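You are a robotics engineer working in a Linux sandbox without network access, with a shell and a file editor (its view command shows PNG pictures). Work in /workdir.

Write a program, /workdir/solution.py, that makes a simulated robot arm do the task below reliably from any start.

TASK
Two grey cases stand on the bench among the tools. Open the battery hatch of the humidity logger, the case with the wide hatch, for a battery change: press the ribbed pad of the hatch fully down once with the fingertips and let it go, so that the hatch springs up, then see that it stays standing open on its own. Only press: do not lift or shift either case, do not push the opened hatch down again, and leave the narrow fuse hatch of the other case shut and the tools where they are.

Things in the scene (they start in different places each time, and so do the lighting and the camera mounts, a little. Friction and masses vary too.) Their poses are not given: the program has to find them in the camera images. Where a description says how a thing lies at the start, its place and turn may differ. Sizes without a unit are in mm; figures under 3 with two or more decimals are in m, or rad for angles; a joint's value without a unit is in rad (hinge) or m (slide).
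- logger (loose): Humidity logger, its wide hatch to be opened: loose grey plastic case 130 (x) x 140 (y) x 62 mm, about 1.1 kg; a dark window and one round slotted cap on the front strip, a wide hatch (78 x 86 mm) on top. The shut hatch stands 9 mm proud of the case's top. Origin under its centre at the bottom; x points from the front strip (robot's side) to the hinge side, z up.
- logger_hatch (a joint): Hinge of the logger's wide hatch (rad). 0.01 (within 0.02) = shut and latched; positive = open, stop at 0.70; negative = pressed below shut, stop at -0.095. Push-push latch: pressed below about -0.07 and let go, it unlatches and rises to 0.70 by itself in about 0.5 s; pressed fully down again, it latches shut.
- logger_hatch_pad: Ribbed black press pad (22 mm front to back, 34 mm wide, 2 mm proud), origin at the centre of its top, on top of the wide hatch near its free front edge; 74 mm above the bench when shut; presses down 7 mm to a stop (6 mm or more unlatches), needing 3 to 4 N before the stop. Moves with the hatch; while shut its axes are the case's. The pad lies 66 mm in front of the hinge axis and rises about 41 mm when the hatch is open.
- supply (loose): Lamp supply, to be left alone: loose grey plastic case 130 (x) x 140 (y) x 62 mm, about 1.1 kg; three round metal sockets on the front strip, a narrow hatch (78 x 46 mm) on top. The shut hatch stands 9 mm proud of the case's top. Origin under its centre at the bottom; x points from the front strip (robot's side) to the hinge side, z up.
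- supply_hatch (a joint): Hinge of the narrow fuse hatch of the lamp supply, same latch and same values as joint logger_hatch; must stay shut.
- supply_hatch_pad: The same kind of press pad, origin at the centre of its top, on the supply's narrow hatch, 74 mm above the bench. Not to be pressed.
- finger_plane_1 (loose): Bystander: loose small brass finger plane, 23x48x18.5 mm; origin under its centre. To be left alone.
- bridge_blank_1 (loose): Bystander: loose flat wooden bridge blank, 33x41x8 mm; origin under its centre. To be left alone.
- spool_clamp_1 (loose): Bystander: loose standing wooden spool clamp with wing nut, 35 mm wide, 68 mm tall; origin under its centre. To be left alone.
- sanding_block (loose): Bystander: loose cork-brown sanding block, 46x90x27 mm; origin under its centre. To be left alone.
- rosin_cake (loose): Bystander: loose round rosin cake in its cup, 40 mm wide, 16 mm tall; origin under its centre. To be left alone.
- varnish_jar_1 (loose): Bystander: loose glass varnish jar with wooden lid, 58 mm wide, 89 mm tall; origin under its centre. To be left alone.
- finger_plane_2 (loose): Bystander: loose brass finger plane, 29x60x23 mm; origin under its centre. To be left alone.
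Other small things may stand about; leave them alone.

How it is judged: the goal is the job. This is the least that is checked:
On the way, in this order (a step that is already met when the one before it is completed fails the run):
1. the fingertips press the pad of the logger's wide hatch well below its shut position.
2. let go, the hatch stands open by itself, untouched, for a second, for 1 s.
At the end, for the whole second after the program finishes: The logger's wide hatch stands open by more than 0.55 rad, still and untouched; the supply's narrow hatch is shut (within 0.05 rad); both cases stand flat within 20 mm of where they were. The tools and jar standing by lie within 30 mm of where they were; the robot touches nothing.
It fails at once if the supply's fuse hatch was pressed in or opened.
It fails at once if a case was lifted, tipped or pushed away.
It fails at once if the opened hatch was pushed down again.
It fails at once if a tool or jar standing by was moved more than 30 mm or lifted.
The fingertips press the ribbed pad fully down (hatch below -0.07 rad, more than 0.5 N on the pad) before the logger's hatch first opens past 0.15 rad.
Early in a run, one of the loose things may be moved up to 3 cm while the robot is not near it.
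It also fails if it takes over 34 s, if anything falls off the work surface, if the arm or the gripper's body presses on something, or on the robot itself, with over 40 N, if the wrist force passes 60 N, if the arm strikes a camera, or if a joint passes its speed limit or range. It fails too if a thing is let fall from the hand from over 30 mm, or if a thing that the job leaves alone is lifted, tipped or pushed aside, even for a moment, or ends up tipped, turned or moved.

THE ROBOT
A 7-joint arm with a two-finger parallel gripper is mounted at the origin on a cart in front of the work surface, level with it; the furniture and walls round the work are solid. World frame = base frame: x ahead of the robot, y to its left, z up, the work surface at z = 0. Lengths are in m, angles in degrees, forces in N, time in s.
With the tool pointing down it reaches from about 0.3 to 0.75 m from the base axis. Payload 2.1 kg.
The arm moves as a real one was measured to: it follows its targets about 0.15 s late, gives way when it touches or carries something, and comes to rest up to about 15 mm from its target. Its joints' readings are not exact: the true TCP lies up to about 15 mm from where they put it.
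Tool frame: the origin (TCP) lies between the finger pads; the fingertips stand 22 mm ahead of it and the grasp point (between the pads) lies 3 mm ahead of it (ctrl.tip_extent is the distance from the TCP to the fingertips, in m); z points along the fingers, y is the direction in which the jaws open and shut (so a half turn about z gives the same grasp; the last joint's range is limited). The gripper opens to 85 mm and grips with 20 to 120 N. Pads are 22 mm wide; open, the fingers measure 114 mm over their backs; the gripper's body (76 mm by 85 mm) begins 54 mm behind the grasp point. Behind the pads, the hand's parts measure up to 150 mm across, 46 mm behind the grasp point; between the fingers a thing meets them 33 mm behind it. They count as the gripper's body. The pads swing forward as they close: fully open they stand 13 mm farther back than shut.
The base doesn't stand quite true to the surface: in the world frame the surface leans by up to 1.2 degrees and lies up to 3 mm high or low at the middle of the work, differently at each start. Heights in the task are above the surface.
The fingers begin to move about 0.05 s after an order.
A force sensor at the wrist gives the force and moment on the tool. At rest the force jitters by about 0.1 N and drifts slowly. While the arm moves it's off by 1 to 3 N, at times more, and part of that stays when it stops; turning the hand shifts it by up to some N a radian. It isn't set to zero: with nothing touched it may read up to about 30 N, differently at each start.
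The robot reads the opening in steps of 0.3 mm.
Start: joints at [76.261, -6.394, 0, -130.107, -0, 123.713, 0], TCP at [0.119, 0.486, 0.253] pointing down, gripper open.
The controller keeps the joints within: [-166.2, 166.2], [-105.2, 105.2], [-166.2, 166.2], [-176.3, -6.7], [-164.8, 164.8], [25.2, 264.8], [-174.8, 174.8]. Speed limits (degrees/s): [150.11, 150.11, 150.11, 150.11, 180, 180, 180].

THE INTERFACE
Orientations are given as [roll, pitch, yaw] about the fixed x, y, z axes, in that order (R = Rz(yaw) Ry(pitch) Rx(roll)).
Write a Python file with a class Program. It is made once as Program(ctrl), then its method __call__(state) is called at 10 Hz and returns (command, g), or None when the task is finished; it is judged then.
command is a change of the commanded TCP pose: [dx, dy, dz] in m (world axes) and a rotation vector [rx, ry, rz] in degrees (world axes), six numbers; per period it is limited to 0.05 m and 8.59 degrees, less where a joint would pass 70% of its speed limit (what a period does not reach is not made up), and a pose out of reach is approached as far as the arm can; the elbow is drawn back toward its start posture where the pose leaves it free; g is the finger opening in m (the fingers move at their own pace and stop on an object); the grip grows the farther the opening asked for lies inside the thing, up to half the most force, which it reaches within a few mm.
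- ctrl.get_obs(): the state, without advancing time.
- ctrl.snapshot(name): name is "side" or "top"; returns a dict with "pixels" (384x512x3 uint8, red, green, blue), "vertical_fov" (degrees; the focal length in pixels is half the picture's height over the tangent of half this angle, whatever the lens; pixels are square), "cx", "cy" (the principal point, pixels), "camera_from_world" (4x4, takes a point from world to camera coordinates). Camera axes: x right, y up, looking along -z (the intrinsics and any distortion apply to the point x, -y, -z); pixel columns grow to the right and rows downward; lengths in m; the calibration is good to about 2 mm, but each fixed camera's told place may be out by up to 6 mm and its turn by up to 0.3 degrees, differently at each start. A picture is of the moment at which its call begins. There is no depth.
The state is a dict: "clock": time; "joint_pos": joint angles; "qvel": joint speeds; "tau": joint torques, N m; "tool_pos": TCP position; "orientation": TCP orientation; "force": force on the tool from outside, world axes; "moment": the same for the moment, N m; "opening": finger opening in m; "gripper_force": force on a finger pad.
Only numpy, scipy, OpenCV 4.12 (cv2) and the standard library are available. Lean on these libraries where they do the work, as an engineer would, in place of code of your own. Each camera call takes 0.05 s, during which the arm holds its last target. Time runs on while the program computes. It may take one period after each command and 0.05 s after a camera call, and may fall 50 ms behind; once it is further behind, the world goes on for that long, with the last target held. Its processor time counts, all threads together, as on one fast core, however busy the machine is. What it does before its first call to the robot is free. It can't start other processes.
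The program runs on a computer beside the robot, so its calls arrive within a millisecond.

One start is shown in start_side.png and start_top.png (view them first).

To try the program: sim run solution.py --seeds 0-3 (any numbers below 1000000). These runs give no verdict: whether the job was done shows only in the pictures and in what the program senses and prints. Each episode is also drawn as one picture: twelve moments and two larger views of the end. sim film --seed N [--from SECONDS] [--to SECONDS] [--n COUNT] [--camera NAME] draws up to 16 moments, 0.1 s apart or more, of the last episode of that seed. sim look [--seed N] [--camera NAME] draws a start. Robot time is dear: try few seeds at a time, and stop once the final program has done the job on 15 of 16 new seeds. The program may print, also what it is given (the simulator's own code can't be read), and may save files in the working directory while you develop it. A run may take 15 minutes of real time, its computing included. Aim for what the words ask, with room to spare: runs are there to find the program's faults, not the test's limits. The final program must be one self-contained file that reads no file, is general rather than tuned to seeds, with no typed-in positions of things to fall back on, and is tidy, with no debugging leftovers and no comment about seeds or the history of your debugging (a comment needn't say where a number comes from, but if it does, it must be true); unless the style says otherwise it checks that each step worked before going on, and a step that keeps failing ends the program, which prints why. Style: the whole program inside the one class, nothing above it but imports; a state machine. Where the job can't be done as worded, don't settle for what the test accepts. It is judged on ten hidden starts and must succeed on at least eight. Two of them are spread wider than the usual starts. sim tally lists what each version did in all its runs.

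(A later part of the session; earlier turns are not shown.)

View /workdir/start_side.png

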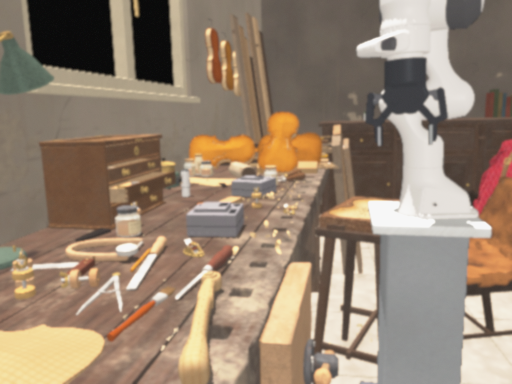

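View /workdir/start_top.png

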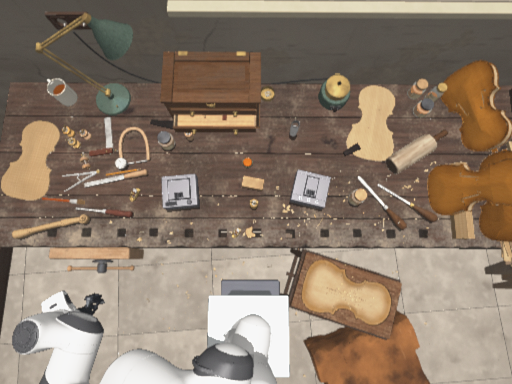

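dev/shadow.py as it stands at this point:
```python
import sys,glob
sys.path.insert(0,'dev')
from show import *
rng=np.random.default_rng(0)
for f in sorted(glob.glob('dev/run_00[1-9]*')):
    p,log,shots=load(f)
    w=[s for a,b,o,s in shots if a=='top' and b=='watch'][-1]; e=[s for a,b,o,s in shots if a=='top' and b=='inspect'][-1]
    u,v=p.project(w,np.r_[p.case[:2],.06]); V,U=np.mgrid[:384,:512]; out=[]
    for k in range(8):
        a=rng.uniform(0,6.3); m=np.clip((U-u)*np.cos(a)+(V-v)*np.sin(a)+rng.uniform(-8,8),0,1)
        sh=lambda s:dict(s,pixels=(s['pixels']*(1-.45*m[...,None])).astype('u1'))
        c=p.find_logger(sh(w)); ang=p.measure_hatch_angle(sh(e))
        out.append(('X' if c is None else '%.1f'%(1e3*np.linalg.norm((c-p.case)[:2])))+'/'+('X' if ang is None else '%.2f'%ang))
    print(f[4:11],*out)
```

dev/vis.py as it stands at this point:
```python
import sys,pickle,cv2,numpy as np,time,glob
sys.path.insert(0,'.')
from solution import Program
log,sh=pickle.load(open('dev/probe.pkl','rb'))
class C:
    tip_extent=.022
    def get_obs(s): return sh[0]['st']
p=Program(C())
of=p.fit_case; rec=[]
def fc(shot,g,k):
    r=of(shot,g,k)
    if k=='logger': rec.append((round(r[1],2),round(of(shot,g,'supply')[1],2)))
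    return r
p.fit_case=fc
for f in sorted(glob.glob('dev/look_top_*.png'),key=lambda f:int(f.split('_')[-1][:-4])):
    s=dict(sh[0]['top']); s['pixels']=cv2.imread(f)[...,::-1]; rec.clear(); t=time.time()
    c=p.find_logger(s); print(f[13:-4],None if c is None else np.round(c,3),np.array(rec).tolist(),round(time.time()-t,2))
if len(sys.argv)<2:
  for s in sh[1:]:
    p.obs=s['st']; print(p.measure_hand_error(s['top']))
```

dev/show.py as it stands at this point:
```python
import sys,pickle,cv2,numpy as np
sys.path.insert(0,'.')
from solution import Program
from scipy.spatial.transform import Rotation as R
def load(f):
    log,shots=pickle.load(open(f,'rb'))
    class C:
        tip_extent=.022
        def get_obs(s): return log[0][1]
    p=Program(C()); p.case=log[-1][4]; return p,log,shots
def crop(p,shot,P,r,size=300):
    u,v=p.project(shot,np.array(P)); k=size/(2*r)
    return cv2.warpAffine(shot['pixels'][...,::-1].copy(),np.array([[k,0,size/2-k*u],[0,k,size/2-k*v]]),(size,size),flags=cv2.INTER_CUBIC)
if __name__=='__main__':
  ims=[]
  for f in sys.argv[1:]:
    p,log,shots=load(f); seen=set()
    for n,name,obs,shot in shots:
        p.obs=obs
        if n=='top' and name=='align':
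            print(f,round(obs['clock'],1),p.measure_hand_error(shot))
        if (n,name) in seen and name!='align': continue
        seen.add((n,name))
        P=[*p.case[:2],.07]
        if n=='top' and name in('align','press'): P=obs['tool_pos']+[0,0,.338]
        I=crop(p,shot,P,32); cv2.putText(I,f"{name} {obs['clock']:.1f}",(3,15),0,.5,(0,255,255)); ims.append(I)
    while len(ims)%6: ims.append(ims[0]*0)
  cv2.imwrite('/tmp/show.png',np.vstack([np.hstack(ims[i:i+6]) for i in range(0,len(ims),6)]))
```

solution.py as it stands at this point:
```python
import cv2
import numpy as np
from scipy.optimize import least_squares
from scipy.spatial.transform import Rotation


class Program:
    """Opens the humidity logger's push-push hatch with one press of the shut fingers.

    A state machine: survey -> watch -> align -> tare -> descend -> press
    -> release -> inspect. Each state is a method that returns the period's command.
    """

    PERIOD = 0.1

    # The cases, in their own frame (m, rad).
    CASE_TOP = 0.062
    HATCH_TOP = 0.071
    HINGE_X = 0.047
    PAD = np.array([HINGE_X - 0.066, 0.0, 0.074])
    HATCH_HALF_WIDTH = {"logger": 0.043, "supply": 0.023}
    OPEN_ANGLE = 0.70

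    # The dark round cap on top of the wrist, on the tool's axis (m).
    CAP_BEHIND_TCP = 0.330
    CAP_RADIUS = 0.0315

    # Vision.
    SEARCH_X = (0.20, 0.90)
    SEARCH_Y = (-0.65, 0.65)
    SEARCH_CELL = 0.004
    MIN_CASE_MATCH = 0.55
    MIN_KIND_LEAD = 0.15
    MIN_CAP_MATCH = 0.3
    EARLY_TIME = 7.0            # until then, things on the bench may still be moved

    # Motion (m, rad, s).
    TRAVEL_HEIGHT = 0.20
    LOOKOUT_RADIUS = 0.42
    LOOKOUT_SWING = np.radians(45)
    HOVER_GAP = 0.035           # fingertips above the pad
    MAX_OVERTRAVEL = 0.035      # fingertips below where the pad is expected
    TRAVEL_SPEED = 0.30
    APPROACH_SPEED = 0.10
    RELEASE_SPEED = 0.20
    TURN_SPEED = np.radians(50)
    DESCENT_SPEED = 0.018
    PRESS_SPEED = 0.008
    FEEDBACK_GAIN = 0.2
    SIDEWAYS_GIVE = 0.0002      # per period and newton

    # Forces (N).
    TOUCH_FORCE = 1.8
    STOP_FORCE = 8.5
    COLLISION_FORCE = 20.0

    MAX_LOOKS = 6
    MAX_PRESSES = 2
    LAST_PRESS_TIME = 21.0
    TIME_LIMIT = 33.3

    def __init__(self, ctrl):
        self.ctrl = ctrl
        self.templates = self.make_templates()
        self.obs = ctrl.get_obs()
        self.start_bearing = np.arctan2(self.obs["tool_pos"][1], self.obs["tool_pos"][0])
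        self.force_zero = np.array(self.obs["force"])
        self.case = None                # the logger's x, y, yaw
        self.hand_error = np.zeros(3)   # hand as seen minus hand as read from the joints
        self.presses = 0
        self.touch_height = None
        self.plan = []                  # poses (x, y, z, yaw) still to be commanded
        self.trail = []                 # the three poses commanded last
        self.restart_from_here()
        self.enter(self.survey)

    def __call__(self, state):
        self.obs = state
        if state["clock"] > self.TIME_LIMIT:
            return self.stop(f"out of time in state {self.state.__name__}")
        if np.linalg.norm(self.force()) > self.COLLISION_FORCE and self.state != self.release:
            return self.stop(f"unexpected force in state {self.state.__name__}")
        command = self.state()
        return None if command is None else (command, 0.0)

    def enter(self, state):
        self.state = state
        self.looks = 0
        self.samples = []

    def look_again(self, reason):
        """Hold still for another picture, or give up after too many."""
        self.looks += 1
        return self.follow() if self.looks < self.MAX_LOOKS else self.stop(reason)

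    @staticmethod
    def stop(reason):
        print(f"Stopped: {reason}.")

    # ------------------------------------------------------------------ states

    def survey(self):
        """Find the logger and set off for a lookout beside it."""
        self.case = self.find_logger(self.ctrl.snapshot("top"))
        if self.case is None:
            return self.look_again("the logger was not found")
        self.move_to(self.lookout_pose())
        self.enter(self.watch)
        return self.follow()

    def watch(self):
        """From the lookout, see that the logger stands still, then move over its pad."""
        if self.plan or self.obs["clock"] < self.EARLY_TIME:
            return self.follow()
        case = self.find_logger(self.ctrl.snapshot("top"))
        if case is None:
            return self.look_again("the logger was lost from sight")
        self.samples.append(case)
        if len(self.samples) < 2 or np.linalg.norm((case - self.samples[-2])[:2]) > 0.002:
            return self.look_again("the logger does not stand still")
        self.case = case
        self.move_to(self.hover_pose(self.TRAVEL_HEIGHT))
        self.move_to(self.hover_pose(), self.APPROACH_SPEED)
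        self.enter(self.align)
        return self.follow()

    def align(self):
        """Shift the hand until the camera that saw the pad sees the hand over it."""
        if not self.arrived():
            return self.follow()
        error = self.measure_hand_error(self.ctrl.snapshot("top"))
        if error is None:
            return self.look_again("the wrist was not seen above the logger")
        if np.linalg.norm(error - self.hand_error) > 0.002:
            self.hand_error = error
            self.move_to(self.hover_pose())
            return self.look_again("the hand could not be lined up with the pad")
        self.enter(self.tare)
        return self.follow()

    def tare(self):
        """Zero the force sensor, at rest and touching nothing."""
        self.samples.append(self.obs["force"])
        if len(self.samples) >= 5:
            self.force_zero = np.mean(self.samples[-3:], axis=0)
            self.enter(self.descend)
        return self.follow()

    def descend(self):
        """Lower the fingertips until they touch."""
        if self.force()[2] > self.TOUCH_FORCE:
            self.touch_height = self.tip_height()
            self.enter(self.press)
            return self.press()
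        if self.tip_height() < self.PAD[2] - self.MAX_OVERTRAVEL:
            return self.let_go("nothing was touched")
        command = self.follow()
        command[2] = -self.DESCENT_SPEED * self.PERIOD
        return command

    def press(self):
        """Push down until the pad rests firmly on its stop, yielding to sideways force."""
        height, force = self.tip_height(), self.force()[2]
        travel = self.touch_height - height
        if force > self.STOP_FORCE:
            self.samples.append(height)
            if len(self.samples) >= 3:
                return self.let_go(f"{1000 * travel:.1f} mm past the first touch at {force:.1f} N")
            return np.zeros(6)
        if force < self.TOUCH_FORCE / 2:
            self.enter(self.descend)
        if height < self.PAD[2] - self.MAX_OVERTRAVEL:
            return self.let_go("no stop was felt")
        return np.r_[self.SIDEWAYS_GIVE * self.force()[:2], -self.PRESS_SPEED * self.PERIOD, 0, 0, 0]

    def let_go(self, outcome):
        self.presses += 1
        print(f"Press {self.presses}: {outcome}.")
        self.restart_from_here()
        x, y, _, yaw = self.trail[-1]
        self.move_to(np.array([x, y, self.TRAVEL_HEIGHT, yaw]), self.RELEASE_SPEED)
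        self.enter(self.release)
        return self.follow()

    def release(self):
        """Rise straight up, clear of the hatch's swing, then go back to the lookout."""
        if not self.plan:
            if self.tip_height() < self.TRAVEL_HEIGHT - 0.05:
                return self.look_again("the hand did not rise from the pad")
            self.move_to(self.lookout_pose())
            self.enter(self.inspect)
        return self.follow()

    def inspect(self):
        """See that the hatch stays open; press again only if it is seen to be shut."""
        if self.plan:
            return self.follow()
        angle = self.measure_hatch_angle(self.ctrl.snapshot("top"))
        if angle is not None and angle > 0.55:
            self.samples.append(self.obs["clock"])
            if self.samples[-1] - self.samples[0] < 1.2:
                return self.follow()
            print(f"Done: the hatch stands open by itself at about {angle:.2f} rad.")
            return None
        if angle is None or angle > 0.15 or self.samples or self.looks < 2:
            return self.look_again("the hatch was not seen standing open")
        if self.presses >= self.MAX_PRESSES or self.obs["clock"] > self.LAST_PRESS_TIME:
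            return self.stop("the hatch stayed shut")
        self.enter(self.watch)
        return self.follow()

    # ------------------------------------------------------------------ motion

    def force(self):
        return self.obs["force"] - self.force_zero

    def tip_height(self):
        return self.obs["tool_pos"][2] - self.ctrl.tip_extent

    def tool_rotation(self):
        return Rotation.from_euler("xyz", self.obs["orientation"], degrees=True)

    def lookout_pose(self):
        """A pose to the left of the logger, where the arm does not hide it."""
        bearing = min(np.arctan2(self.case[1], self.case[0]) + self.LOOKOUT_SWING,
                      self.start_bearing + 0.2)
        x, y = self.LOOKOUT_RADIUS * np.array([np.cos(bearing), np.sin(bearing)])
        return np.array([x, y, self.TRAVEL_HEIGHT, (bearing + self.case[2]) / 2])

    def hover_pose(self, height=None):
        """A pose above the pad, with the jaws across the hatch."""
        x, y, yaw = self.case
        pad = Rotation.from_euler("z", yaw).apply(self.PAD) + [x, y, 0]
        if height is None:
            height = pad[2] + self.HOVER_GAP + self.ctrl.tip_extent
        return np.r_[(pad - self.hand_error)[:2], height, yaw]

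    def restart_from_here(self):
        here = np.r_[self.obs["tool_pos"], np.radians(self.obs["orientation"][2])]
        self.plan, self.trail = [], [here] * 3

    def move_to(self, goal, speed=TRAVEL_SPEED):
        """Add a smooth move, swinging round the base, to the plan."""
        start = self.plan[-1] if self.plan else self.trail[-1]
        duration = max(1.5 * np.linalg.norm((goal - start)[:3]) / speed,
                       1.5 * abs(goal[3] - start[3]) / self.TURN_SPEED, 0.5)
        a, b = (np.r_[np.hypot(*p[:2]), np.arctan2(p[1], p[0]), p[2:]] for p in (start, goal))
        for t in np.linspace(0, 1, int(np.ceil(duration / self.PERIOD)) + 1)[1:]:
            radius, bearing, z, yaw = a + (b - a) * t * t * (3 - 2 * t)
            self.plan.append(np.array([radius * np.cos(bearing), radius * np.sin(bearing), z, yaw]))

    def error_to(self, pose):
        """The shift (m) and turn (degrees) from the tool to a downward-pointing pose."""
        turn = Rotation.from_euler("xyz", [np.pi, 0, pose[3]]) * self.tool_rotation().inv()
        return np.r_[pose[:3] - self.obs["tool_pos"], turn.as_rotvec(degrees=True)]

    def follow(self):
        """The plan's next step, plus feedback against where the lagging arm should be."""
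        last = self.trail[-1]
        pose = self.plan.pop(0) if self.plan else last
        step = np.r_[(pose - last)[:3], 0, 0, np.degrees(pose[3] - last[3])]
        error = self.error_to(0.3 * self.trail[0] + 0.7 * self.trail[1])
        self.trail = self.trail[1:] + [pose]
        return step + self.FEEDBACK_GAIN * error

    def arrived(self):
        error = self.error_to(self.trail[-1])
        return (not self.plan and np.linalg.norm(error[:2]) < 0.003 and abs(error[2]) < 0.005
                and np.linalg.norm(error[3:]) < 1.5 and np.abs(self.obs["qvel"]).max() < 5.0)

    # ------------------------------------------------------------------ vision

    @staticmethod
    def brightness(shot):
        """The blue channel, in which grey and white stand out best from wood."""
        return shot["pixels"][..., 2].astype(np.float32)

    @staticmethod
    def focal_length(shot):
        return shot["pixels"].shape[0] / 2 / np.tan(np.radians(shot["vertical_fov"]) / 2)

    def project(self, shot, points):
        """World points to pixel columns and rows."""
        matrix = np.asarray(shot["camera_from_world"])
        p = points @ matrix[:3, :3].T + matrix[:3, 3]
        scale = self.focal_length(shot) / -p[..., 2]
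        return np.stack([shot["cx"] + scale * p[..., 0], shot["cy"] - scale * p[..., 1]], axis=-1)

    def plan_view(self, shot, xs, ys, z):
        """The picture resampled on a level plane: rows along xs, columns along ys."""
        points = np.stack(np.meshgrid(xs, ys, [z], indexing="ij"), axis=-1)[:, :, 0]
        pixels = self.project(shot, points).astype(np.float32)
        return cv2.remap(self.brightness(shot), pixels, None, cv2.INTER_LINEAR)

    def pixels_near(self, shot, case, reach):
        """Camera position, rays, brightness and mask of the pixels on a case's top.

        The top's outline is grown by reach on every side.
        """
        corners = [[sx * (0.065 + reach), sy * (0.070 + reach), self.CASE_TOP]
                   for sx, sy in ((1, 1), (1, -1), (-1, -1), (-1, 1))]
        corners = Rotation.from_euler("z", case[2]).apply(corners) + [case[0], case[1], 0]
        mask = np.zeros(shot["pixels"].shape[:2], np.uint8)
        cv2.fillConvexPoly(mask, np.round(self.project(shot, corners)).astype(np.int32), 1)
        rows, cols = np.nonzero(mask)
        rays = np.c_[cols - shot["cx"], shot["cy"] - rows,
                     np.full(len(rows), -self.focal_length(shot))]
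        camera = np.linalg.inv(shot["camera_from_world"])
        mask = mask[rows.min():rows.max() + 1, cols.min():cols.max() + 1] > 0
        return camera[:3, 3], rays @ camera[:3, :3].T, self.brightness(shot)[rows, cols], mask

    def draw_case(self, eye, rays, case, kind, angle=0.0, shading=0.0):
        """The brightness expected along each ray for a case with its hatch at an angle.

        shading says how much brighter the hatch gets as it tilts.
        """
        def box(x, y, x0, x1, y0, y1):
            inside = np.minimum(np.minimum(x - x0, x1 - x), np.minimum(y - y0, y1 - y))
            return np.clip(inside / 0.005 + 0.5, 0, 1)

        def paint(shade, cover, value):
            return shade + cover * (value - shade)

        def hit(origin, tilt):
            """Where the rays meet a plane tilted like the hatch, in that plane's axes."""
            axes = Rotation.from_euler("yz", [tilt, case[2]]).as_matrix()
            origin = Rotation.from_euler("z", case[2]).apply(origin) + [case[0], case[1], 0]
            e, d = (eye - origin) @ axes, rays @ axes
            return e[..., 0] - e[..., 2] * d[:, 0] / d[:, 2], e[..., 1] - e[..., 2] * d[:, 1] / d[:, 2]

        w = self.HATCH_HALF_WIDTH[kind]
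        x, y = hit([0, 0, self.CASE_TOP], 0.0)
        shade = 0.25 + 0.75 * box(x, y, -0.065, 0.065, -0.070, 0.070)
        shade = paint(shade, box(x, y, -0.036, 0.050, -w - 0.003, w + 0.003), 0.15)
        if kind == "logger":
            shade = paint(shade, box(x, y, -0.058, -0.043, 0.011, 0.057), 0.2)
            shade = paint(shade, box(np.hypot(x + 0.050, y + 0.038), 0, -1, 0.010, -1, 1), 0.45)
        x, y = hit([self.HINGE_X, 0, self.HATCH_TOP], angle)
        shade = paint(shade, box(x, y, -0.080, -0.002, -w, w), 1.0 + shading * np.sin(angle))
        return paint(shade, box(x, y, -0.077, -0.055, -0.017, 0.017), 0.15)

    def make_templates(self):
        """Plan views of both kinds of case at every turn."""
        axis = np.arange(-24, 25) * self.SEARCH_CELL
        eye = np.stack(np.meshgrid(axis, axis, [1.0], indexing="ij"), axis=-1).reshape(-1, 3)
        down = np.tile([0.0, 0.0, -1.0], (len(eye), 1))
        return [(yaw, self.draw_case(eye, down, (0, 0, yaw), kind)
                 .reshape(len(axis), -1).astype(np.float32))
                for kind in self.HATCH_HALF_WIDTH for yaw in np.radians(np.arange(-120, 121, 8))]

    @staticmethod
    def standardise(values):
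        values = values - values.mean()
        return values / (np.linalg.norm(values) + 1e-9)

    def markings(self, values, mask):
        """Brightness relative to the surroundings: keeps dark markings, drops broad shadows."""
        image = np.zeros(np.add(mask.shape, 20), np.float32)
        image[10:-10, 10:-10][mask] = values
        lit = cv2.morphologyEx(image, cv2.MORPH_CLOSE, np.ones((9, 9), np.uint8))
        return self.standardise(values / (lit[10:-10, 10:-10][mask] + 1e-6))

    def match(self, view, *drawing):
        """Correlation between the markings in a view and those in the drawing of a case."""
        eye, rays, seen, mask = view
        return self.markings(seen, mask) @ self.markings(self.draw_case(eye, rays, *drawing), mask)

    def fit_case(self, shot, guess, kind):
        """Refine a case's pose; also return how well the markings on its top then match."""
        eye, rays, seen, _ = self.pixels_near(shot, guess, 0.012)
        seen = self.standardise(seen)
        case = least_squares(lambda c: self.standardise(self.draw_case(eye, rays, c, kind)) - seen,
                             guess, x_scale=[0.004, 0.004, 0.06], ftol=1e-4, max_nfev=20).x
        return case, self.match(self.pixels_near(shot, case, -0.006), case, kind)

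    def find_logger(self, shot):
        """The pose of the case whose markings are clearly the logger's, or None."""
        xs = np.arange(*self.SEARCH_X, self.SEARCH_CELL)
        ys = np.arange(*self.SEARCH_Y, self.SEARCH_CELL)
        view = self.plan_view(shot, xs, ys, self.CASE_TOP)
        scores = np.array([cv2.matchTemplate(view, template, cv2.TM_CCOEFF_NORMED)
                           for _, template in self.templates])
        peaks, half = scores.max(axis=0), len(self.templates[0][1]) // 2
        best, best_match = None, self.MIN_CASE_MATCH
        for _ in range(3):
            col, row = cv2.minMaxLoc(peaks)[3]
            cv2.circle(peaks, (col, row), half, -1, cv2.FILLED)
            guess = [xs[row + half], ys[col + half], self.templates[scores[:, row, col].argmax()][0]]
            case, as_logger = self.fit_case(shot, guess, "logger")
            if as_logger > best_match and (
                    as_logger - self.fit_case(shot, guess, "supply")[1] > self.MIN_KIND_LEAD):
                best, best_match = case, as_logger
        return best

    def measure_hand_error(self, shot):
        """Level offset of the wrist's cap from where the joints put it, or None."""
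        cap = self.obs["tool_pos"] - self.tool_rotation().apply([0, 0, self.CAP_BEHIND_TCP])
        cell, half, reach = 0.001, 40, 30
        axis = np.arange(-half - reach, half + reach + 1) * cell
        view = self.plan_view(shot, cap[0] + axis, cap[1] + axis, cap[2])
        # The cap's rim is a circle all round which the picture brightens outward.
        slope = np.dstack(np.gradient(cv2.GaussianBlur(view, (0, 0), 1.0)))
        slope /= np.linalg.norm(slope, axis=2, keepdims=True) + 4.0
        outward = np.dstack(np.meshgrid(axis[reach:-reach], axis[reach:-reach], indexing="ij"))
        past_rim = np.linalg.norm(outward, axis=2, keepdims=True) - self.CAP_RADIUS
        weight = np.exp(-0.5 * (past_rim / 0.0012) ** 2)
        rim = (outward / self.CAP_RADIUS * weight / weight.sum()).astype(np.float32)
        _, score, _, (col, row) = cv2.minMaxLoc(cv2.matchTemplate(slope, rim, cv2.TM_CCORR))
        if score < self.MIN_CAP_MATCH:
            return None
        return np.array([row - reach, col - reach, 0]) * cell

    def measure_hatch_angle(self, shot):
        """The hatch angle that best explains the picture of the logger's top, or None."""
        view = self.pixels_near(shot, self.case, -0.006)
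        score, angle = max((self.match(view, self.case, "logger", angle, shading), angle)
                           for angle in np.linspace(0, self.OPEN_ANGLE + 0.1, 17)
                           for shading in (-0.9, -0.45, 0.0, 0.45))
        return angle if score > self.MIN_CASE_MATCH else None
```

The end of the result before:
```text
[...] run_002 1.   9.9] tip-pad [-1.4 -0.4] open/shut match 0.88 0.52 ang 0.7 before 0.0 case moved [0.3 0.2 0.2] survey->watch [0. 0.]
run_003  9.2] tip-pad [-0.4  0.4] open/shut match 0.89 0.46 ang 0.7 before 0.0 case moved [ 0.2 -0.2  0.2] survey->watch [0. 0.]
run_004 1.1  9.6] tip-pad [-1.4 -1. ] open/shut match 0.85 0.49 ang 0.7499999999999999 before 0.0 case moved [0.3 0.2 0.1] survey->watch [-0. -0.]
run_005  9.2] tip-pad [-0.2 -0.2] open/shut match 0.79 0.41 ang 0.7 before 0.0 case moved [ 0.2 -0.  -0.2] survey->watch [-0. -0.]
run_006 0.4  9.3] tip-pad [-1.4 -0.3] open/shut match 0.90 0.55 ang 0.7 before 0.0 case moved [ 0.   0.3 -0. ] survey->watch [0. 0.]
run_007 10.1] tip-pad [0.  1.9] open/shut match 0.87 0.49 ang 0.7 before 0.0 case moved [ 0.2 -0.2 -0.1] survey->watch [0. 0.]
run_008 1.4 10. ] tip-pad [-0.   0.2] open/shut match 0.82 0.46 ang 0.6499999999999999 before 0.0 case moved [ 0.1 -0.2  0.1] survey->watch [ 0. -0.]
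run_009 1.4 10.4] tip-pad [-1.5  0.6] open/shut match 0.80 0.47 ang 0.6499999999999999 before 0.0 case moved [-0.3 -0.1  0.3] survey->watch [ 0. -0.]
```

```bash
cd /workdir; python3 - <<'E'
s=open('solution.py').read()
def rep(a,b):
    global s
    assert s.count(a)==1,a
    s=s.replace(a,b)
rep("MIN_CASE_MATCH = 0.55","MIN_CASE_MATCH = 0.62")
rep("    MIN_CASE_MATCH = 0.62\n","    CANDIDATES = 6\n    MIN_CASE_MATCH = 0.62\n")
a=s.index("        best, best_match = None"); b=s.index('            case, as_logger')
s=s[:a]+'''        guesses = [] if self.case is None else [self.case]
        for _ in range(self.CANDIDATES):
            col, row = cv2.minMaxLoc(peaks)[3]
            cv2.circle(peaks, (col, row), half, -1, cv2.FILLED)
            yaw = self.templates[scores[:, row, col].argmax()][0]
            guesses.append([xs[row + half], ys[col + half], yaw])
        best, best_match = None, self.MIN_CASE_MATCH
        for guess in guesses:
'''+s[b:]
rep('''            return e[..., 0] - e[..., 2] * d[:, 0] / d[:, 2], e[..., 1] - e[..., 2] * d[:, 1] / d[:, 2]''','''            return (e[..., :2] - e[..., 2:] * d[:, :2] / d[:, 2:]).T''')
rep('''        w = self.HATCH_HALF_WIDTH[kind]
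''','''        # In turn: the case's top, the bay, the logger's window and cap, the hatch, the pad.
        w = self.HATCH_HALF_WIDTH[kind]
''')
rep("    OPEN_ANGLE = 0.70\n","    OPEN_ANGLE = 0.70\n    OPEN_ABOVE = 0.55\n    SHUT_BELOW = 0.15\n")
rep("angle > 0.55","angle > self.OPEN_ABOVE")
rep("angle > 0.15","angle > self.SHUT_BELOW")
rep("self.samples[0] < 1.2","self.samples[0] < self.OPEN_WATCH_TIME")
rep("may still be moved\n","may still be moved\n    OPEN_WATCH_TIME = 1.2\n")
rep('''        self.presses += 1
''','''        """Report how the press ended and lift the fingers quickly."""
        self.presses += 1
''')
rep('''            self.enter(self.descend)
        if height''','''            self.enter(self.descend)    # the touch was only sensor noise
        if height''')
open('solution.py','w').write(s)
E
python3 dev/shadow.py | tail -3; python3 dev/vis.py x | cut -c1-28,100- | head -24; cat solution.py
```

```text
run_007 1.1/0.70 0.5/0.70 0.5/0.70 0.6/0.70 0.9/0.70 0.9/0.70 0.7/0.70 1.1/0.70
run_008 0.9/0.70 1.1/0.70 0.8/0.65 1.0/0.65 0.9/0.65 0.8/0.65 1.0/0.65 0.8/0.65
run_009 1.1/0.65 1.2/0.70 2.0/0.70 1.2/0.65 1.8/0.65 1.2/0.65 0.8/0.65 1.4/0.65
0 [ 0.593  0.065 -0.413] [[028, 0.23]] 0.27
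1 [ 0.526 -0.225  0.445] [[011, 0.15]] 0.27
2 [0.495 0.273 0.021] [[0.51 0.14]] 0.28
3 [ 0.549 -0.254  0.309] [[0 0.28]] 0.29
4 [ 0.575  0.228 -0.002] [[0.27, 0.21]] 0.25
5 [ 0.418 -0.168 -0.1  ] [[0, 0.08]] 0.27
6 [ 0.647  0.094 -0.532] [[006, 0.2]] 0.29
7 [ 0.527 -0.14   0.027] [[0.12, 0.25]] 0.28
8 [0.451 0.29  0.58 ] [[0.53 0.16]] 0.25
9 [ 0.638 -0.139  0.495] [[001, 0.01]] 0.26
10 [ 0.619  0.171 -0.31 ] [[0.34, 0.29]] 0.28
11 [ 0.506  0.107 -1.094] [[.14, 0.12]] 0.25
12 [ 0.573 -0.157 -0.01 ] [[.23, 0.35]] 0.31
13 [ 0.592 -0.265 -0.004] [[22, 0.0]] 0.26
14 [ 0.552 -0.215  0.343] [[.23, 0.34]] 0.28
15 [ 0.558  0.147 -0.469] [[.24, 0.16]] 0.26
16 [ 0.456 -0.195 -0.175] [[.04, 0.21]] 0.27
17 [ 0.506  0.115 -0.424] [[.12, 0.2]] 0.28
18 [ 0.505 -0.327 -1.011] [[5, 0.37]] 0.28
19 [ 0.503 -0.179 -0.456] [[ 0.23]] 0.26
20 [ 0.436 -0.29   0.023] [[31, 0.43]] 0.26
21 [0.479 0.277 0.04 ] [[0.50.35]] 0.25
22 [ 0.516 -0.146  0.118] [[, 0.31]] 0.26
23 [ 0.56   0.228 -0.053] [[.06, 0.01]] 0.28
import cv2
import numpy as np
from scipy.optimize import least_squares
from scipy.spatial.transform import Rotation


class Program:
    """Opens the humidity logger's push-push hatch with one press of the shut fingers.

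    A state machine: survey -> watch -> align -> tare -> descend -> press
    -> release -> inspect. Each state is a method that returns the period's command.
    """

    PERIOD = 0.1

    # The cases, in their own frame (m, rad).
    CASE_TOP = 0.062
    HATCH_TOP = 0.071
    HINGE_X = 0.047
    PAD = np.array([HINGE_X - 0.066, 0.0, 0.074])
    HATCH_HALF_WIDTH = {"logger": 0.043, "supply": 0.023}
    OPEN_ANGLE = 0.70
    OPEN_ABOVE = 0.55
    SHUT_BELOW = 0.15

    # The dark round cap on top of the wrist, on the tool's axis (m).
    CAP_BEHIND_TCP = 0.330
    CAP_RADIUS = 0.0315

    # Vision.
    SEARCH_X = (0.20, 0.90)
    SEARCH_Y = (-0.65, 0.65)
    SEARCH_CELL = 0.004
    CANDIDATES = 6
    MIN_CASE_MATCH = 0.62
    MIN_KIND_LEAD = 0.15
    MIN_CAP_MATCH = 0.3
    EARLY_TIME = 7.0            # until then, things on the bench may still be moved
    OPEN_WATCH_TIME = 1.2

    # Motion (m, rad, s).
    TRAVEL_HEIGHT = 0.20
    LOOKOUT_RADIUS = 0.42
    LOOKOUT_SWING = np.radians(45)
    HOVER_GAP = 0.035           # fingertips above the pad
    MAX_OVERTRAVEL = 0.035      # fingertips below where the pad is expected
    TRAVEL_SPEED = 0.30
    APPROACH_SPEED = 0.10
    RELEASE_SPEED = 0.20
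    TURN_SPEED = np.radians(50)
    DESCENT_SPEED = 0.018
    PRESS_SPEED = 0.008
    FEEDBACK_GAIN = 0.2
    SIDEWAYS_GIVE = 0.0002      # per period and newton

    # Forces (N).
    TOUCH_FORCE = 1.8
    STOP_FORCE = 8.5
    COLLISION_FORCE = 20.0

    MAX_LOOKS = 6
    MAX_PRESSES = 2
    LAST_PRESS_TIME = 21.0
    TIME_LIMIT = 33.3

    def __init__(self, ctrl):
        self.ctrl = ctrl
        self.templates = self.make_templates()
        self.obs = ctrl.get_obs()
        self.start_bearing = np.arctan2(self.obs["tool_pos"][1], self.obs["tool_pos"][0])
        self.force_zero = np.array(self.obs["force"])
        self.case = None                # the logger's x, y, yaw
        self.hand_error = np.zeros(3)   # hand as seen minus hand as read from the joints
        self.presses = 0
        self.touch_height = None
        self.plan = []                  # poses (x, y, z, yaw) still to be commanded
        self.trail = []                 # the three poses commanded last
        self.restart_from_here()
        self.enter(self.survey)

    def __call__(self, state):
        self.obs = state
        if state["clock"] > self.TIME_LIMIT:
            return self.stop(f"out of time in state {self.state.__name__}")
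        if np.linalg.norm(self.force()) > self.COLLISION_FORCE and self.state != self.release:
            return self.stop(f"unexpected force in state {self.state.__name__}")
        command = self.state()
        return None if command is None else (command, 0.0)

    def enter(self, state):
        self.state = state
        self.looks = 0
        self.samples = []

    def look_again(self, reason):
        """Hold still for another picture, or give up after too many."""
        self.looks += 1
        return self.follow() if self.looks < self.MAX_LOOKS else self.stop(reason)

    @staticmethod
    def stop(reason):
        print(f"Stopped: {reason}.")

    # ------------------------------------------------------------------ states

    def survey(self):
        """Find the logger and set off for a lookout beside it."""
        self.case = self.find_logger(self.ctrl.snapshot("top"))
        if self.case is None:
            return self.look_again("the logger was not found")
        self.move_to(self.lookout_pose())
        self.enter(self.watch)
        return self.follow()

    def watch(self):
        """From the lookout, see that the logger stands still, then move over its pad."""
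        if self.plan or self.obs["clock"] < self.EARLY_TIME:
            return self.follow()
        case = self.find_logger(self.ctrl.snapshot("top"))
        if case is None:
            return self.look_again("the logger was lost from sight")
        self.samples.append(case)
        if len(self.samples) < 2 or np.linalg.norm((case - self.samples[-2])[:2]) > 0.002:
            return self.look_again("the logger does not stand still")
        self.case = case
        self.move_to(self.hover_pose(self.TRAVEL_HEIGHT))
        self.move_to(self.hover_pose(), self.APPROACH_SPEED)
        self.enter(self.align)
        return self.follow()

    def align(self):
        """Shift the hand until the camera that saw the pad sees the hand over it."""
        if not self.arrived():
            return self.follow()
        error = self.measure_hand_error(self.ctrl.snapshot("top"))
        if error is None:
            return self.look_again("the wrist was not seen above the logger")
        if np.linalg.norm(error - self.hand_error) > 0.002:
            self.hand_error = error
            self.move_to(self.hover_pose())
            return self.look_again("the hand could not be lined up with the pad")
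        self.enter(self.tare)
        return self.follow()

    def tare(self):
        """Zero the force sensor, at rest and touching nothing."""
        self.samples.append(self.obs["force"])
        if len(self.samples) >= 5:
            self.force_zero = np.mean(self.samples[-3:], axis=0)
            self.enter(self.descend)
        return self.follow()

    def descend(self):
        """Lower the fingertips until they touch."""
        if self.force()[2] > self.TOUCH_FORCE:
            self.touch_height = self.tip_height()
            self.enter(self.press)
            return self.press()
        if self.tip_height() < self.PAD[2] - self.MAX_OVERTRAVEL:
            return self.let_go("nothing was touched")
        command = self.follow()
        command[2] = -self.DESCENT_SPEED * self.PERIOD
        return command

    def press(self):
        """Push down until the pad rests firmly on its stop, yielding to sideways force."""
        height, force = self.tip_height(), self.force()[2]
        travel = self.touch_height - height
        if force > self.STOP_FORCE:
            self.samples.append(height)
            if len(self.samples) >= 3:
                return self.let_go(f"{1000 * travel:.1f} mm past the first touch at {force:.1f} N")
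            return np.zeros(6)
        if force < self.TOUCH_FORCE / 2:
            self.enter(self.descend)    # the touch was only sensor noise
        if height < self.PAD[2] - self.MAX_OVERTRAVEL:
            return self.let_go("no stop was felt")
        return np.r_[self.SIDEWAYS_GIVE * self.force()[:2], -self.PRESS_SPEED * self.PERIOD, 0, 0, 0]

    def let_go(self, outcome):
        """Report how the press ended and lift the fingers quickly."""
        self.presses += 1
        print(f"Press {self.presses}: {outcome}.")
        self.restart_from_here()
        x, y, _, yaw = self.trail[-1]
        self.move_to(np.array([x, y, self.TRAVEL_HEIGHT, yaw]), self.RELEASE_SPEED)
        self.enter(self.release)
        return self.follow()

    def release(self):
        """Rise straight up, clear of the hatch's swing, then go back to the lookout."""
        if not self.plan:
            if self.tip_height() < self.TRAVEL_HEIGHT - 0.05:
                return self.look_again("the hand did not rise from the pad")
            self.move_to(self.lookout_pose())
            self.enter(self.inspect)
        return self.follow()

    def inspect(self):
        """See that the hatch stays open; press again only if it is seen to be shut."""
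        if self.plan:
            return self.follow()
        angle = self.measure_hatch_angle(self.ctrl.snapshot("top"))
        if angle is not None and angle > self.OPEN_ABOVE:
            self.samples.append(self.obs["clock"])
            if self.samples[-1] - self.samples[0] < self.OPEN_WATCH_TIME:
                return self.follow()
            print(f"Done: the hatch stands open by itself at about {angle:.2f} rad.")
            return None
        if angle is None or angle > self.SHUT_BELOW or self.samples or self.looks < 2:
            return self.look_again("the hatch was not seen standing open")
        if self.presses >= self.MAX_PRESSES or self.obs["clock"] > self.LAST_PRESS_TIME:
            return self.stop("the hatch stayed shut")
        self.enter(self.watch)
        return self.follow()

    # ------------------------------------------------------------------ motion

    def force(self):
        return self.obs["force"] - self.force_zero

    def tip_height(self):
        return self.obs["tool_pos"][2] - self.ctrl.tip_extent

    def tool_rotation(self):
        return Rotation.from_euler("xyz", self.obs["orientation"], degrees=True)

    def lookout_pose(self):
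        """A pose to the left of the logger, where the arm does not hide it."""
        bearing = min(np.arctan2(self.case[1], self.case[0]) + self.LOOKOUT_SWING,
                      self.start_bearing + 0.2)
        x, y = self.LOOKOUT_RADIUS * np.array([np.cos(bearing), np.sin(bearing)])
        return np.array([x, y, self.TRAVEL_HEIGHT, (bearing + self.case[2]) / 2])

    def hover_pose(self, height=None):
        """A pose above the pad, with the jaws across the hatch."""
        x, y, yaw = self.case
        pad = Rotation.from_euler("z", yaw).apply(self.PAD) + [x, y, 0]
        if height is None:
            height = pad[2] + self.HOVER_GAP + self.ctrl.tip_extent
        return np.r_[(pad - self.hand_error)[:2], height, yaw]

    def restart_from_here(self):
        here = np.r_[self.obs["tool_pos"], np.radians(self.obs["orientation"][2])]
        self.plan, self.trail = [], [here] * 3

    def move_to(self, goal, speed=TRAVEL_SPEED):
        """Add a smooth move, swinging round the base, to the plan."""
        start = self.plan[-1] if self.plan else self.trail[-1]
        duration = max(1.5 * np.linalg.norm((goal - start)[:3]) / speed,
                       1.5 * abs(goal[3] - start[3]) / self.TURN_SPEED, 0.5)
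        a, b = (np.r_[np.hypot(*p[:2]), np.arctan2(p[1], p[0]), p[2:]] for p in (start, goal))
        for t in np.linspace(0, 1, int(np.ceil(duration / self.PERIOD)) + 1)[1:]:
            radius, bearing, z, yaw = a + (b - a) * t * t * (3 - 2 * t)
            self.plan.append(np.array([radius * np.cos(bearing), radius * np.sin(bearing), z, yaw]))

    def error_to(self, pose):
        """The shift (m) and turn (degrees) from the tool to a downward-pointing pose."""
        turn = Rotation.from_euler("xyz", [np.pi, 0, pose[3]]) * self.tool_rotation().inv()
        return np.r_[pose[:3] - self.obs["tool_pos"], turn.as_rotvec(degrees=True)]

    def follow(self):
        """The plan's next step, plus feedback against where the lagging arm should be."""
        last = self.trail[-1]
        pose = self.plan.pop(0) if self.plan else last
        step = np.r_[(pose - last)[:3], 0, 0, np.degrees(pose[3] - last[3])]
        error = self.error_to(0.3 * self.trail[0] + 0.7 * self.trail[1])
        self.trail = self.trail[1:] + [pose]
        return step + self.FEEDBACK_GAIN * error

    def arrived(self):
        error = self.error_to(self.trail[-1])
        return (not self.plan and np.linalg.norm(error[:2]) < 0.003 and abs(error[2]) < 0.005
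                and np.linalg.norm(error[3:]) < 1.5 and np.abs(self.obs["qvel"]).max() < 5.0)

    # ------------------------------------------------------------------ vision

    @staticmethod
    def brightness(shot):
        """The blue channel, in which grey and white stand out best from wood."""
        return shot["pixels"][..., 2].astype(np.float32)

    @staticmethod
    def focal_length(shot):
        return shot["pixels"].shape[0] / 2 / np.tan(np.radians(shot["vertical_fov"]) / 2)

    def project(self, shot, points):
        """World points to pixel columns and rows."""
        matrix = np.asarray(shot["camera_from_world"])
        p = points @ matrix[:3, :3].T + matrix[:3, 3]
        scale = self.focal_length(shot) / -p[..., 2]
        return np.stack([shot["cx"] + scale * p[..., 0], shot["cy"] - scale * p[..., 1]], axis=-1)

    def plan_view(self, shot, xs, ys, z):
        """The picture resampled on a level plane: rows along xs, columns along ys."""
        points = np.stack(np.meshgrid(xs, ys, [z], indexing="ij"), axis=-1)[:, :, 0]
        pixels = self.project(shot, points).astype(np.float32)
        return cv2.remap(self.brightness(shot), pixels, None, cv2.INTER_LINEAR)

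    def pixels_near(self, shot, case, reach):
        """Camera position, rays, brightness and mask of the pixels on a case's top.

        The top's outline is grown by reach on every side.
        """
        corners = [[sx * (0.065 + reach), sy * (0.070 + reach), self.CASE_TOP]
                   for sx, sy in ((1, 1), (1, -1), (-1, -1), (-1, 1))]
        corners = Rotation.from_euler("z", case[2]).apply(corners) + [case[0], case[1], 0]
        mask = np.zeros(shot["pixels"].shape[:2], np.uint8)
        cv2.fillConvexPoly(mask, np.round(self.project(shot, corners)).astype(np.int32), 1)
        rows, cols = np.nonzero(mask)
        rays = np.c_[cols - shot["cx"], shot["cy"] - rows,
                     np.full(len(rows), -self.focal_length(shot))]
        camera = np.linalg.inv(shot["camera_from_world"])
        mask = mask[rows.min():rows.max() + 1, cols.min():cols.max() + 1] > 0
        return camera[:3, 3], rays @ camera[:3, :3].T, self.brightness(shot)[rows, cols], mask

    def draw_case(self, eye, rays, case, kind, angle=0.0, shading=0.0):
        """The brightness expected along each ray for a case with its hatch at an angle.

        shading says how much brighter the hatch gets as it tilts.
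        """
        def box(x, y, x0, x1, y0, y1):
            inside = np.minimum(np.minimum(x - x0, x1 - x), np.minimum(y - y0, y1 - y))
            return np.clip(inside / 0.005 + 0.5, 0, 1)

        def paint(shade, cover, value):
            return shade + cover * (value - shade)

        def hit(origin, tilt):
            """Where the rays meet a plane tilted like the hatch, in that plane's axes."""
            axes = Rotation.from_euler("yz", [tilt, case[2]]).as_matrix()
            origin = Rotation.from_euler("z", case[2]).apply(origin) + [case[0], case[1], 0]
            e, d = (eye - origin) @ axes, rays @ axes
            return (e[..., :2] - e[..., 2:] * d[:, :2] / d[:, 2:]).T

        # In turn: the case's top, the bay, the logger's window and cap, the hatch, the pad.
        w = self.HATCH_HALF_WIDTH[kind]
        x, y = hit([0, 0, self.CASE_TOP], 0.0)
        shade = 0.25 + 0.75 * box(x, y, -0.065, 0.065, -0.070, 0.070)
        shade = paint(shade, box(x, y, -0.036, 0.050, -w - 0.003, w + 0.003), 0.15)
        if kind == "logger":
            shade = paint(shade, box(x, y, -0.058, -0.043, 0.011, 0.057), 0.2)
            shade = paint(shade, box(np.hypot(x + 0.050, y + 0.038), 0, -1, 0.010, -1, 1), 0.45)
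        x, y = hit([self.HINGE_X, 0, self.HATCH_TOP], angle)
        shade = paint(shade, box(x, y, -0.080, -0.002, -w, w), 1.0 + shading * np.sin(angle))
        return paint(shade, box(x, y, -0.077, -0.055, -0.017, 0.017), 0.15)

    def make_templates(self):
        """Plan views of both kinds of case at every turn."""
        axis = np.arange(-24, 25) * self.SEARCH_CELL
        eye = np.stack(np.meshgrid(axis, axis, [1.0], indexing="ij"), axis=-1).reshape(-1, 3)
        down = np.tile([0.0, 0.0, -1.0], (len(eye), 1))
        return [(yaw, self.draw_case(eye, down, (0, 0, yaw), kind)
                 .reshape(len(axis), -1).astype(np.float32))
                for kind in self.HATCH_HALF_WIDTH for yaw in np.radians(np.arange(-120, 121, 8))]

    @staticmethod
    def standardise(values):
        values = values - values.mean()
        return values / (np.linalg.norm(values) + 1e-9)

    def markings(self, values, mask):
        """Brightness relative to the surroundings: keeps dark markings, drops broad shadows."""
        image = np.zeros(np.add(mask.shape, 20), np.float32)
        image[10:-10, 10:-10][mask] = values
        lit = cv2.morphologyEx(image, cv2.MORPH_CLOSE, np.ones((9, 9), np.uint8))
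        return self.standardise(values / (lit[10:-10, 10:-10][mask] + 1e-6))

    def match(self, view, *drawing):
        """Correlation between the markings in a view and those in the drawing of a case."""
        eye, rays, seen, mask = view
        return self.markings(seen, mask) @ self.markings(self.draw_case(eye, rays, *drawing), mask)

    def fit_case(self, shot, guess, kind):
        """Refine a case's pose; also return how well the markings on its top then match."""
        eye, rays, seen, _ = self.pixels_near(shot, guess, 0.012)
        seen = self.standardise(seen)
        case = least_squares(lambda c: self.standardise(self.draw_case(eye, rays, c, kind)) - seen,
                             guess, x_scale=[0.004, 0.004, 0.06], ftol=1e-4, max_nfev=20).x
        return case, self.match(self.pixels_near(shot, case, -0.006), case, kind)

    def find_logger(self, shot):
        """The pose of the case whose markings are clearly the logger's, or None."""
        xs = np.arange(*self.SEARCH_X, self.SEARCH_CELL)
        ys = np.arange(*self.SEARCH_Y, self.SEARCH_CELL)
        view = self.plan_view(shot, xs, ys, self.CASE_TOP)
        scores = np.array([cv2.matchTemplate(view, template, cv2.TM_CCOEFF_NORMED)
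                           for _, template in self.templates])
        peaks, half = scores.max(axis=0), len(self.templates[0][1]) // 2
        guesses = [] if self.case is None else [self.case]
        for _ in range(self.CANDIDATES):
            col, row = cv2.minMaxLoc(peaks)[3]
            cv2.circle(peaks, (col, row), half, -1, cv2.FILLED)
            yaw = self.templates[scores[:, row, col].argmax()][0]
            guesses.append([xs[row + half], ys[col + half], yaw])
        best, best_match = None, self.MIN_CASE_MATCH
        for guess in guesses:
            case, as_logger = self.fit_case(shot, guess, "logger")
            if as_logger > best_match and (
                    as_logger - self.fit_case(shot, guess, "supply")[1] > self.MIN_KIND_LEAD):
                best, best_match = case, as_logger
        return best

    def measure_hand_error(self, shot):
        """Level offset of the wrist's cap from where the joints put it, or None."""
        cap = self.obs["tool_pos"] - self.tool_rotation().apply([0, 0, self.CAP_BEHIND_TCP])
        cell, half, reach = 0.001, 40, 30
        axis = np.arange(-half - reach, half + reach + 1) * cell
        view = self.plan_view(shot, cap[0] + axis, cap[1] + axis, cap[2])
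        # The cap's rim is a circle all round which the picture brightens outward.
        slope = np.dstack(np.gradient(cv2.GaussianBlur(view, (0, 0), 1.0)))
        slope /= np.linalg.norm(slope, axis=2, keepdims=True) + 4.0
        outward = np.dstack(np.meshgrid(axis[reach:-reach], axis[reach:-reach], indexing="ij"))
        past_rim = np.linalg.norm(outward, axis=2, keepdims=True) - self.CAP_RADIUS
        weight = np.exp(-0.5 * (past_rim / 0.0012) ** 2)
        rim = (outward / self.CAP_RADIUS * weight / weight.sum()).astype(np.float32)
        _, score, _, (col, row) = cv2.minMaxLoc(cv2.matchTemplate(slope, rim, cv2.TM_CCORR))
        if score < self.MIN_CAP_MATCH:
            return None
        return np.array([row - reach, col - reach, 0]) * cell

    def measure_hatch_angle(self, shot):
        """The hatch angle that best explains the picture of the logger's top, or None."""
        view = self.pixels_near(shot, self.case, -0.006)
        score, angle = max((self.match(view, self.case, "logger", angle, shading), angle)
                           for angle in np.linspace(0, self.OPEN_ANGLE + 0.1, 17)
                           for shading in (-0.9, -0.45, 0.0, 0.45))
        return angle if score > self.MIN_CASE_MATCH else None
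```

```bash
cd /workdir; python3 - <<'E'
s=open('solution.py').read()
def rep(a,b):
    global s
    assert s.count(a)==1,a
    s=s.replace(a,b)
rep('''        case = least_squares(lambda c: self.standardise(self.draw_case(eye, rays, c, kind)) - seen,
                             guess, x_scale=[0.004, 0.004, 0.06], ftol=1e-4, max_nfev=20).x''',
'''        play = np.array([0.02, 0.02, 0.3])
        case = least_squares(lambda c: self.standardise(self.draw_case(eye, rays, c, kind)) - seen,
                             guess, bounds=(guess - play, guess + play), x_scale=play,
                             ftol=1e-4, max_nfev=20).x''')
rep("guesses.append([xs[row + half], ys[col + half], yaw])","guesses.append(np.array([xs[row + half], ys[col + half], yaw]))")
open('solution.py','w').write(s)
E
for s in $(seq 24 89); do p=$(sim look --seed $s --camera top | awk '{print $2}'); mv $p dev/look_top_$s.png; done
cat > dev/vis2.py <<'E'
import sys,glob,time
sys.path.insert(0,'dev')
from show import *
p,log,shots=load(glob.glob('dev/run_001*')[0]); cam=shots[0][3]; ims=[];res=[]
for k in range(90):
    s=dict(cam,pixels=cv2.imread(f'dev/look_top_{k}.png')[...,::-1]); p.case=None
    c=p.find_logger(s)
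    if c is None: print(k,'NONE'); continue
    res.append([k,*c,p.fit_case(s,c,'logger')[1]]); I=crop(p,s,[*c[:2],.06],28,120); cv2.putText(I,str(k),(1,10),0,.4,(0,255,255)); ims.append(I)
while len(ims)%15: ims.append(ims[0]*0)
cv2.imwrite('/tmp/show.png',np.vstack([np.hstack(ims[i:i+15]) for i in range(0,len(ims),15)]))
r=np.array(res); np.set_printoptions(suppress=True,precision=2)
for j in (1,2,3,4): o=r[r[:,j].argsort()]; print(o[:2],o[-2:],sep='\n')
import solution
om=cv2.minMaxLoc
for f in sorted(glob.glob('dev/run_*')):
    p,log,shots=load(f); o,s=[(o,s) for a,b,o,s in shots if a=='top' and b=='align'][0]; p.obs=o
    cv2.minMaxLoc=lambda m:(print(f,o['tool_pos'],round(float(m.max()),2)),om(m))[1]; p.measure_hand_error(s)
E
python3 dev/vis2.py; python3 dev/shadow.py | grep -c X
```

View /tmp/show.png

```text
[[ 5.    0.42 -0.17 -0.1   0.85]
 [34.    0.42  0.31 -0.01  0.89]]
[[ 6.    0.65  0.09 -0.53  0.91]
 [46.    0.65  0.05 -0.33  0.93]]
[[63.    0.43 -0.38 -0.53  0.91]
 [64.    0.55 -0.36 -0.48  0.93]]
[[47.    0.5   0.35 -0.19  0.94]
 [28.    0.5   0.36 -0.37  0.94]]
[[11.    0.51  0.11 -1.09  0.92]
 [18.    0.5  -0.33 -1.01  0.9 ]]
[[41.    0.51  0.2   0.61  0.92]
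 [70.    0.54  0.26  0.82  0.93]]
[[12.    0.57 -0.16 -0.01  0.85]
 [ 5.    0.42 -0.17 -0.1   0.85]]
[[83.    0.46  0.06 -0.02  0.95]
 [24.    0.52 -0.32 -0.51  0.96]]
dev/run_000_1666.pkl [0.49 0.28 0.13] 0.48
dev/run_001_1665.pkl [ 0.51 -0.23  0.13] 0.66
dev/run_002_1779.pkl [ 0.55 -0.26  0.13] 0.52
dev/run_003_1780.pkl [0.61 0.22 0.13] 0.55
dev/run_004_1782.pkl [ 0.42 -0.17  0.13] 0.76
dev/run_005_1781.pkl [0.5  0.29 0.13] 0.46
dev/run_006_1887.pkl [ 0.66 -0.12  0.13] 0.44
dev/run_007_1906.pkl [0.52 0.13 0.13] 0.6
dev/run_008_1925.pkl [ 0.54 -0.3   0.13] 0.46
dev/run_009_1944.pkl [ 0.43 -0.31  0.13] 0.49
0
```

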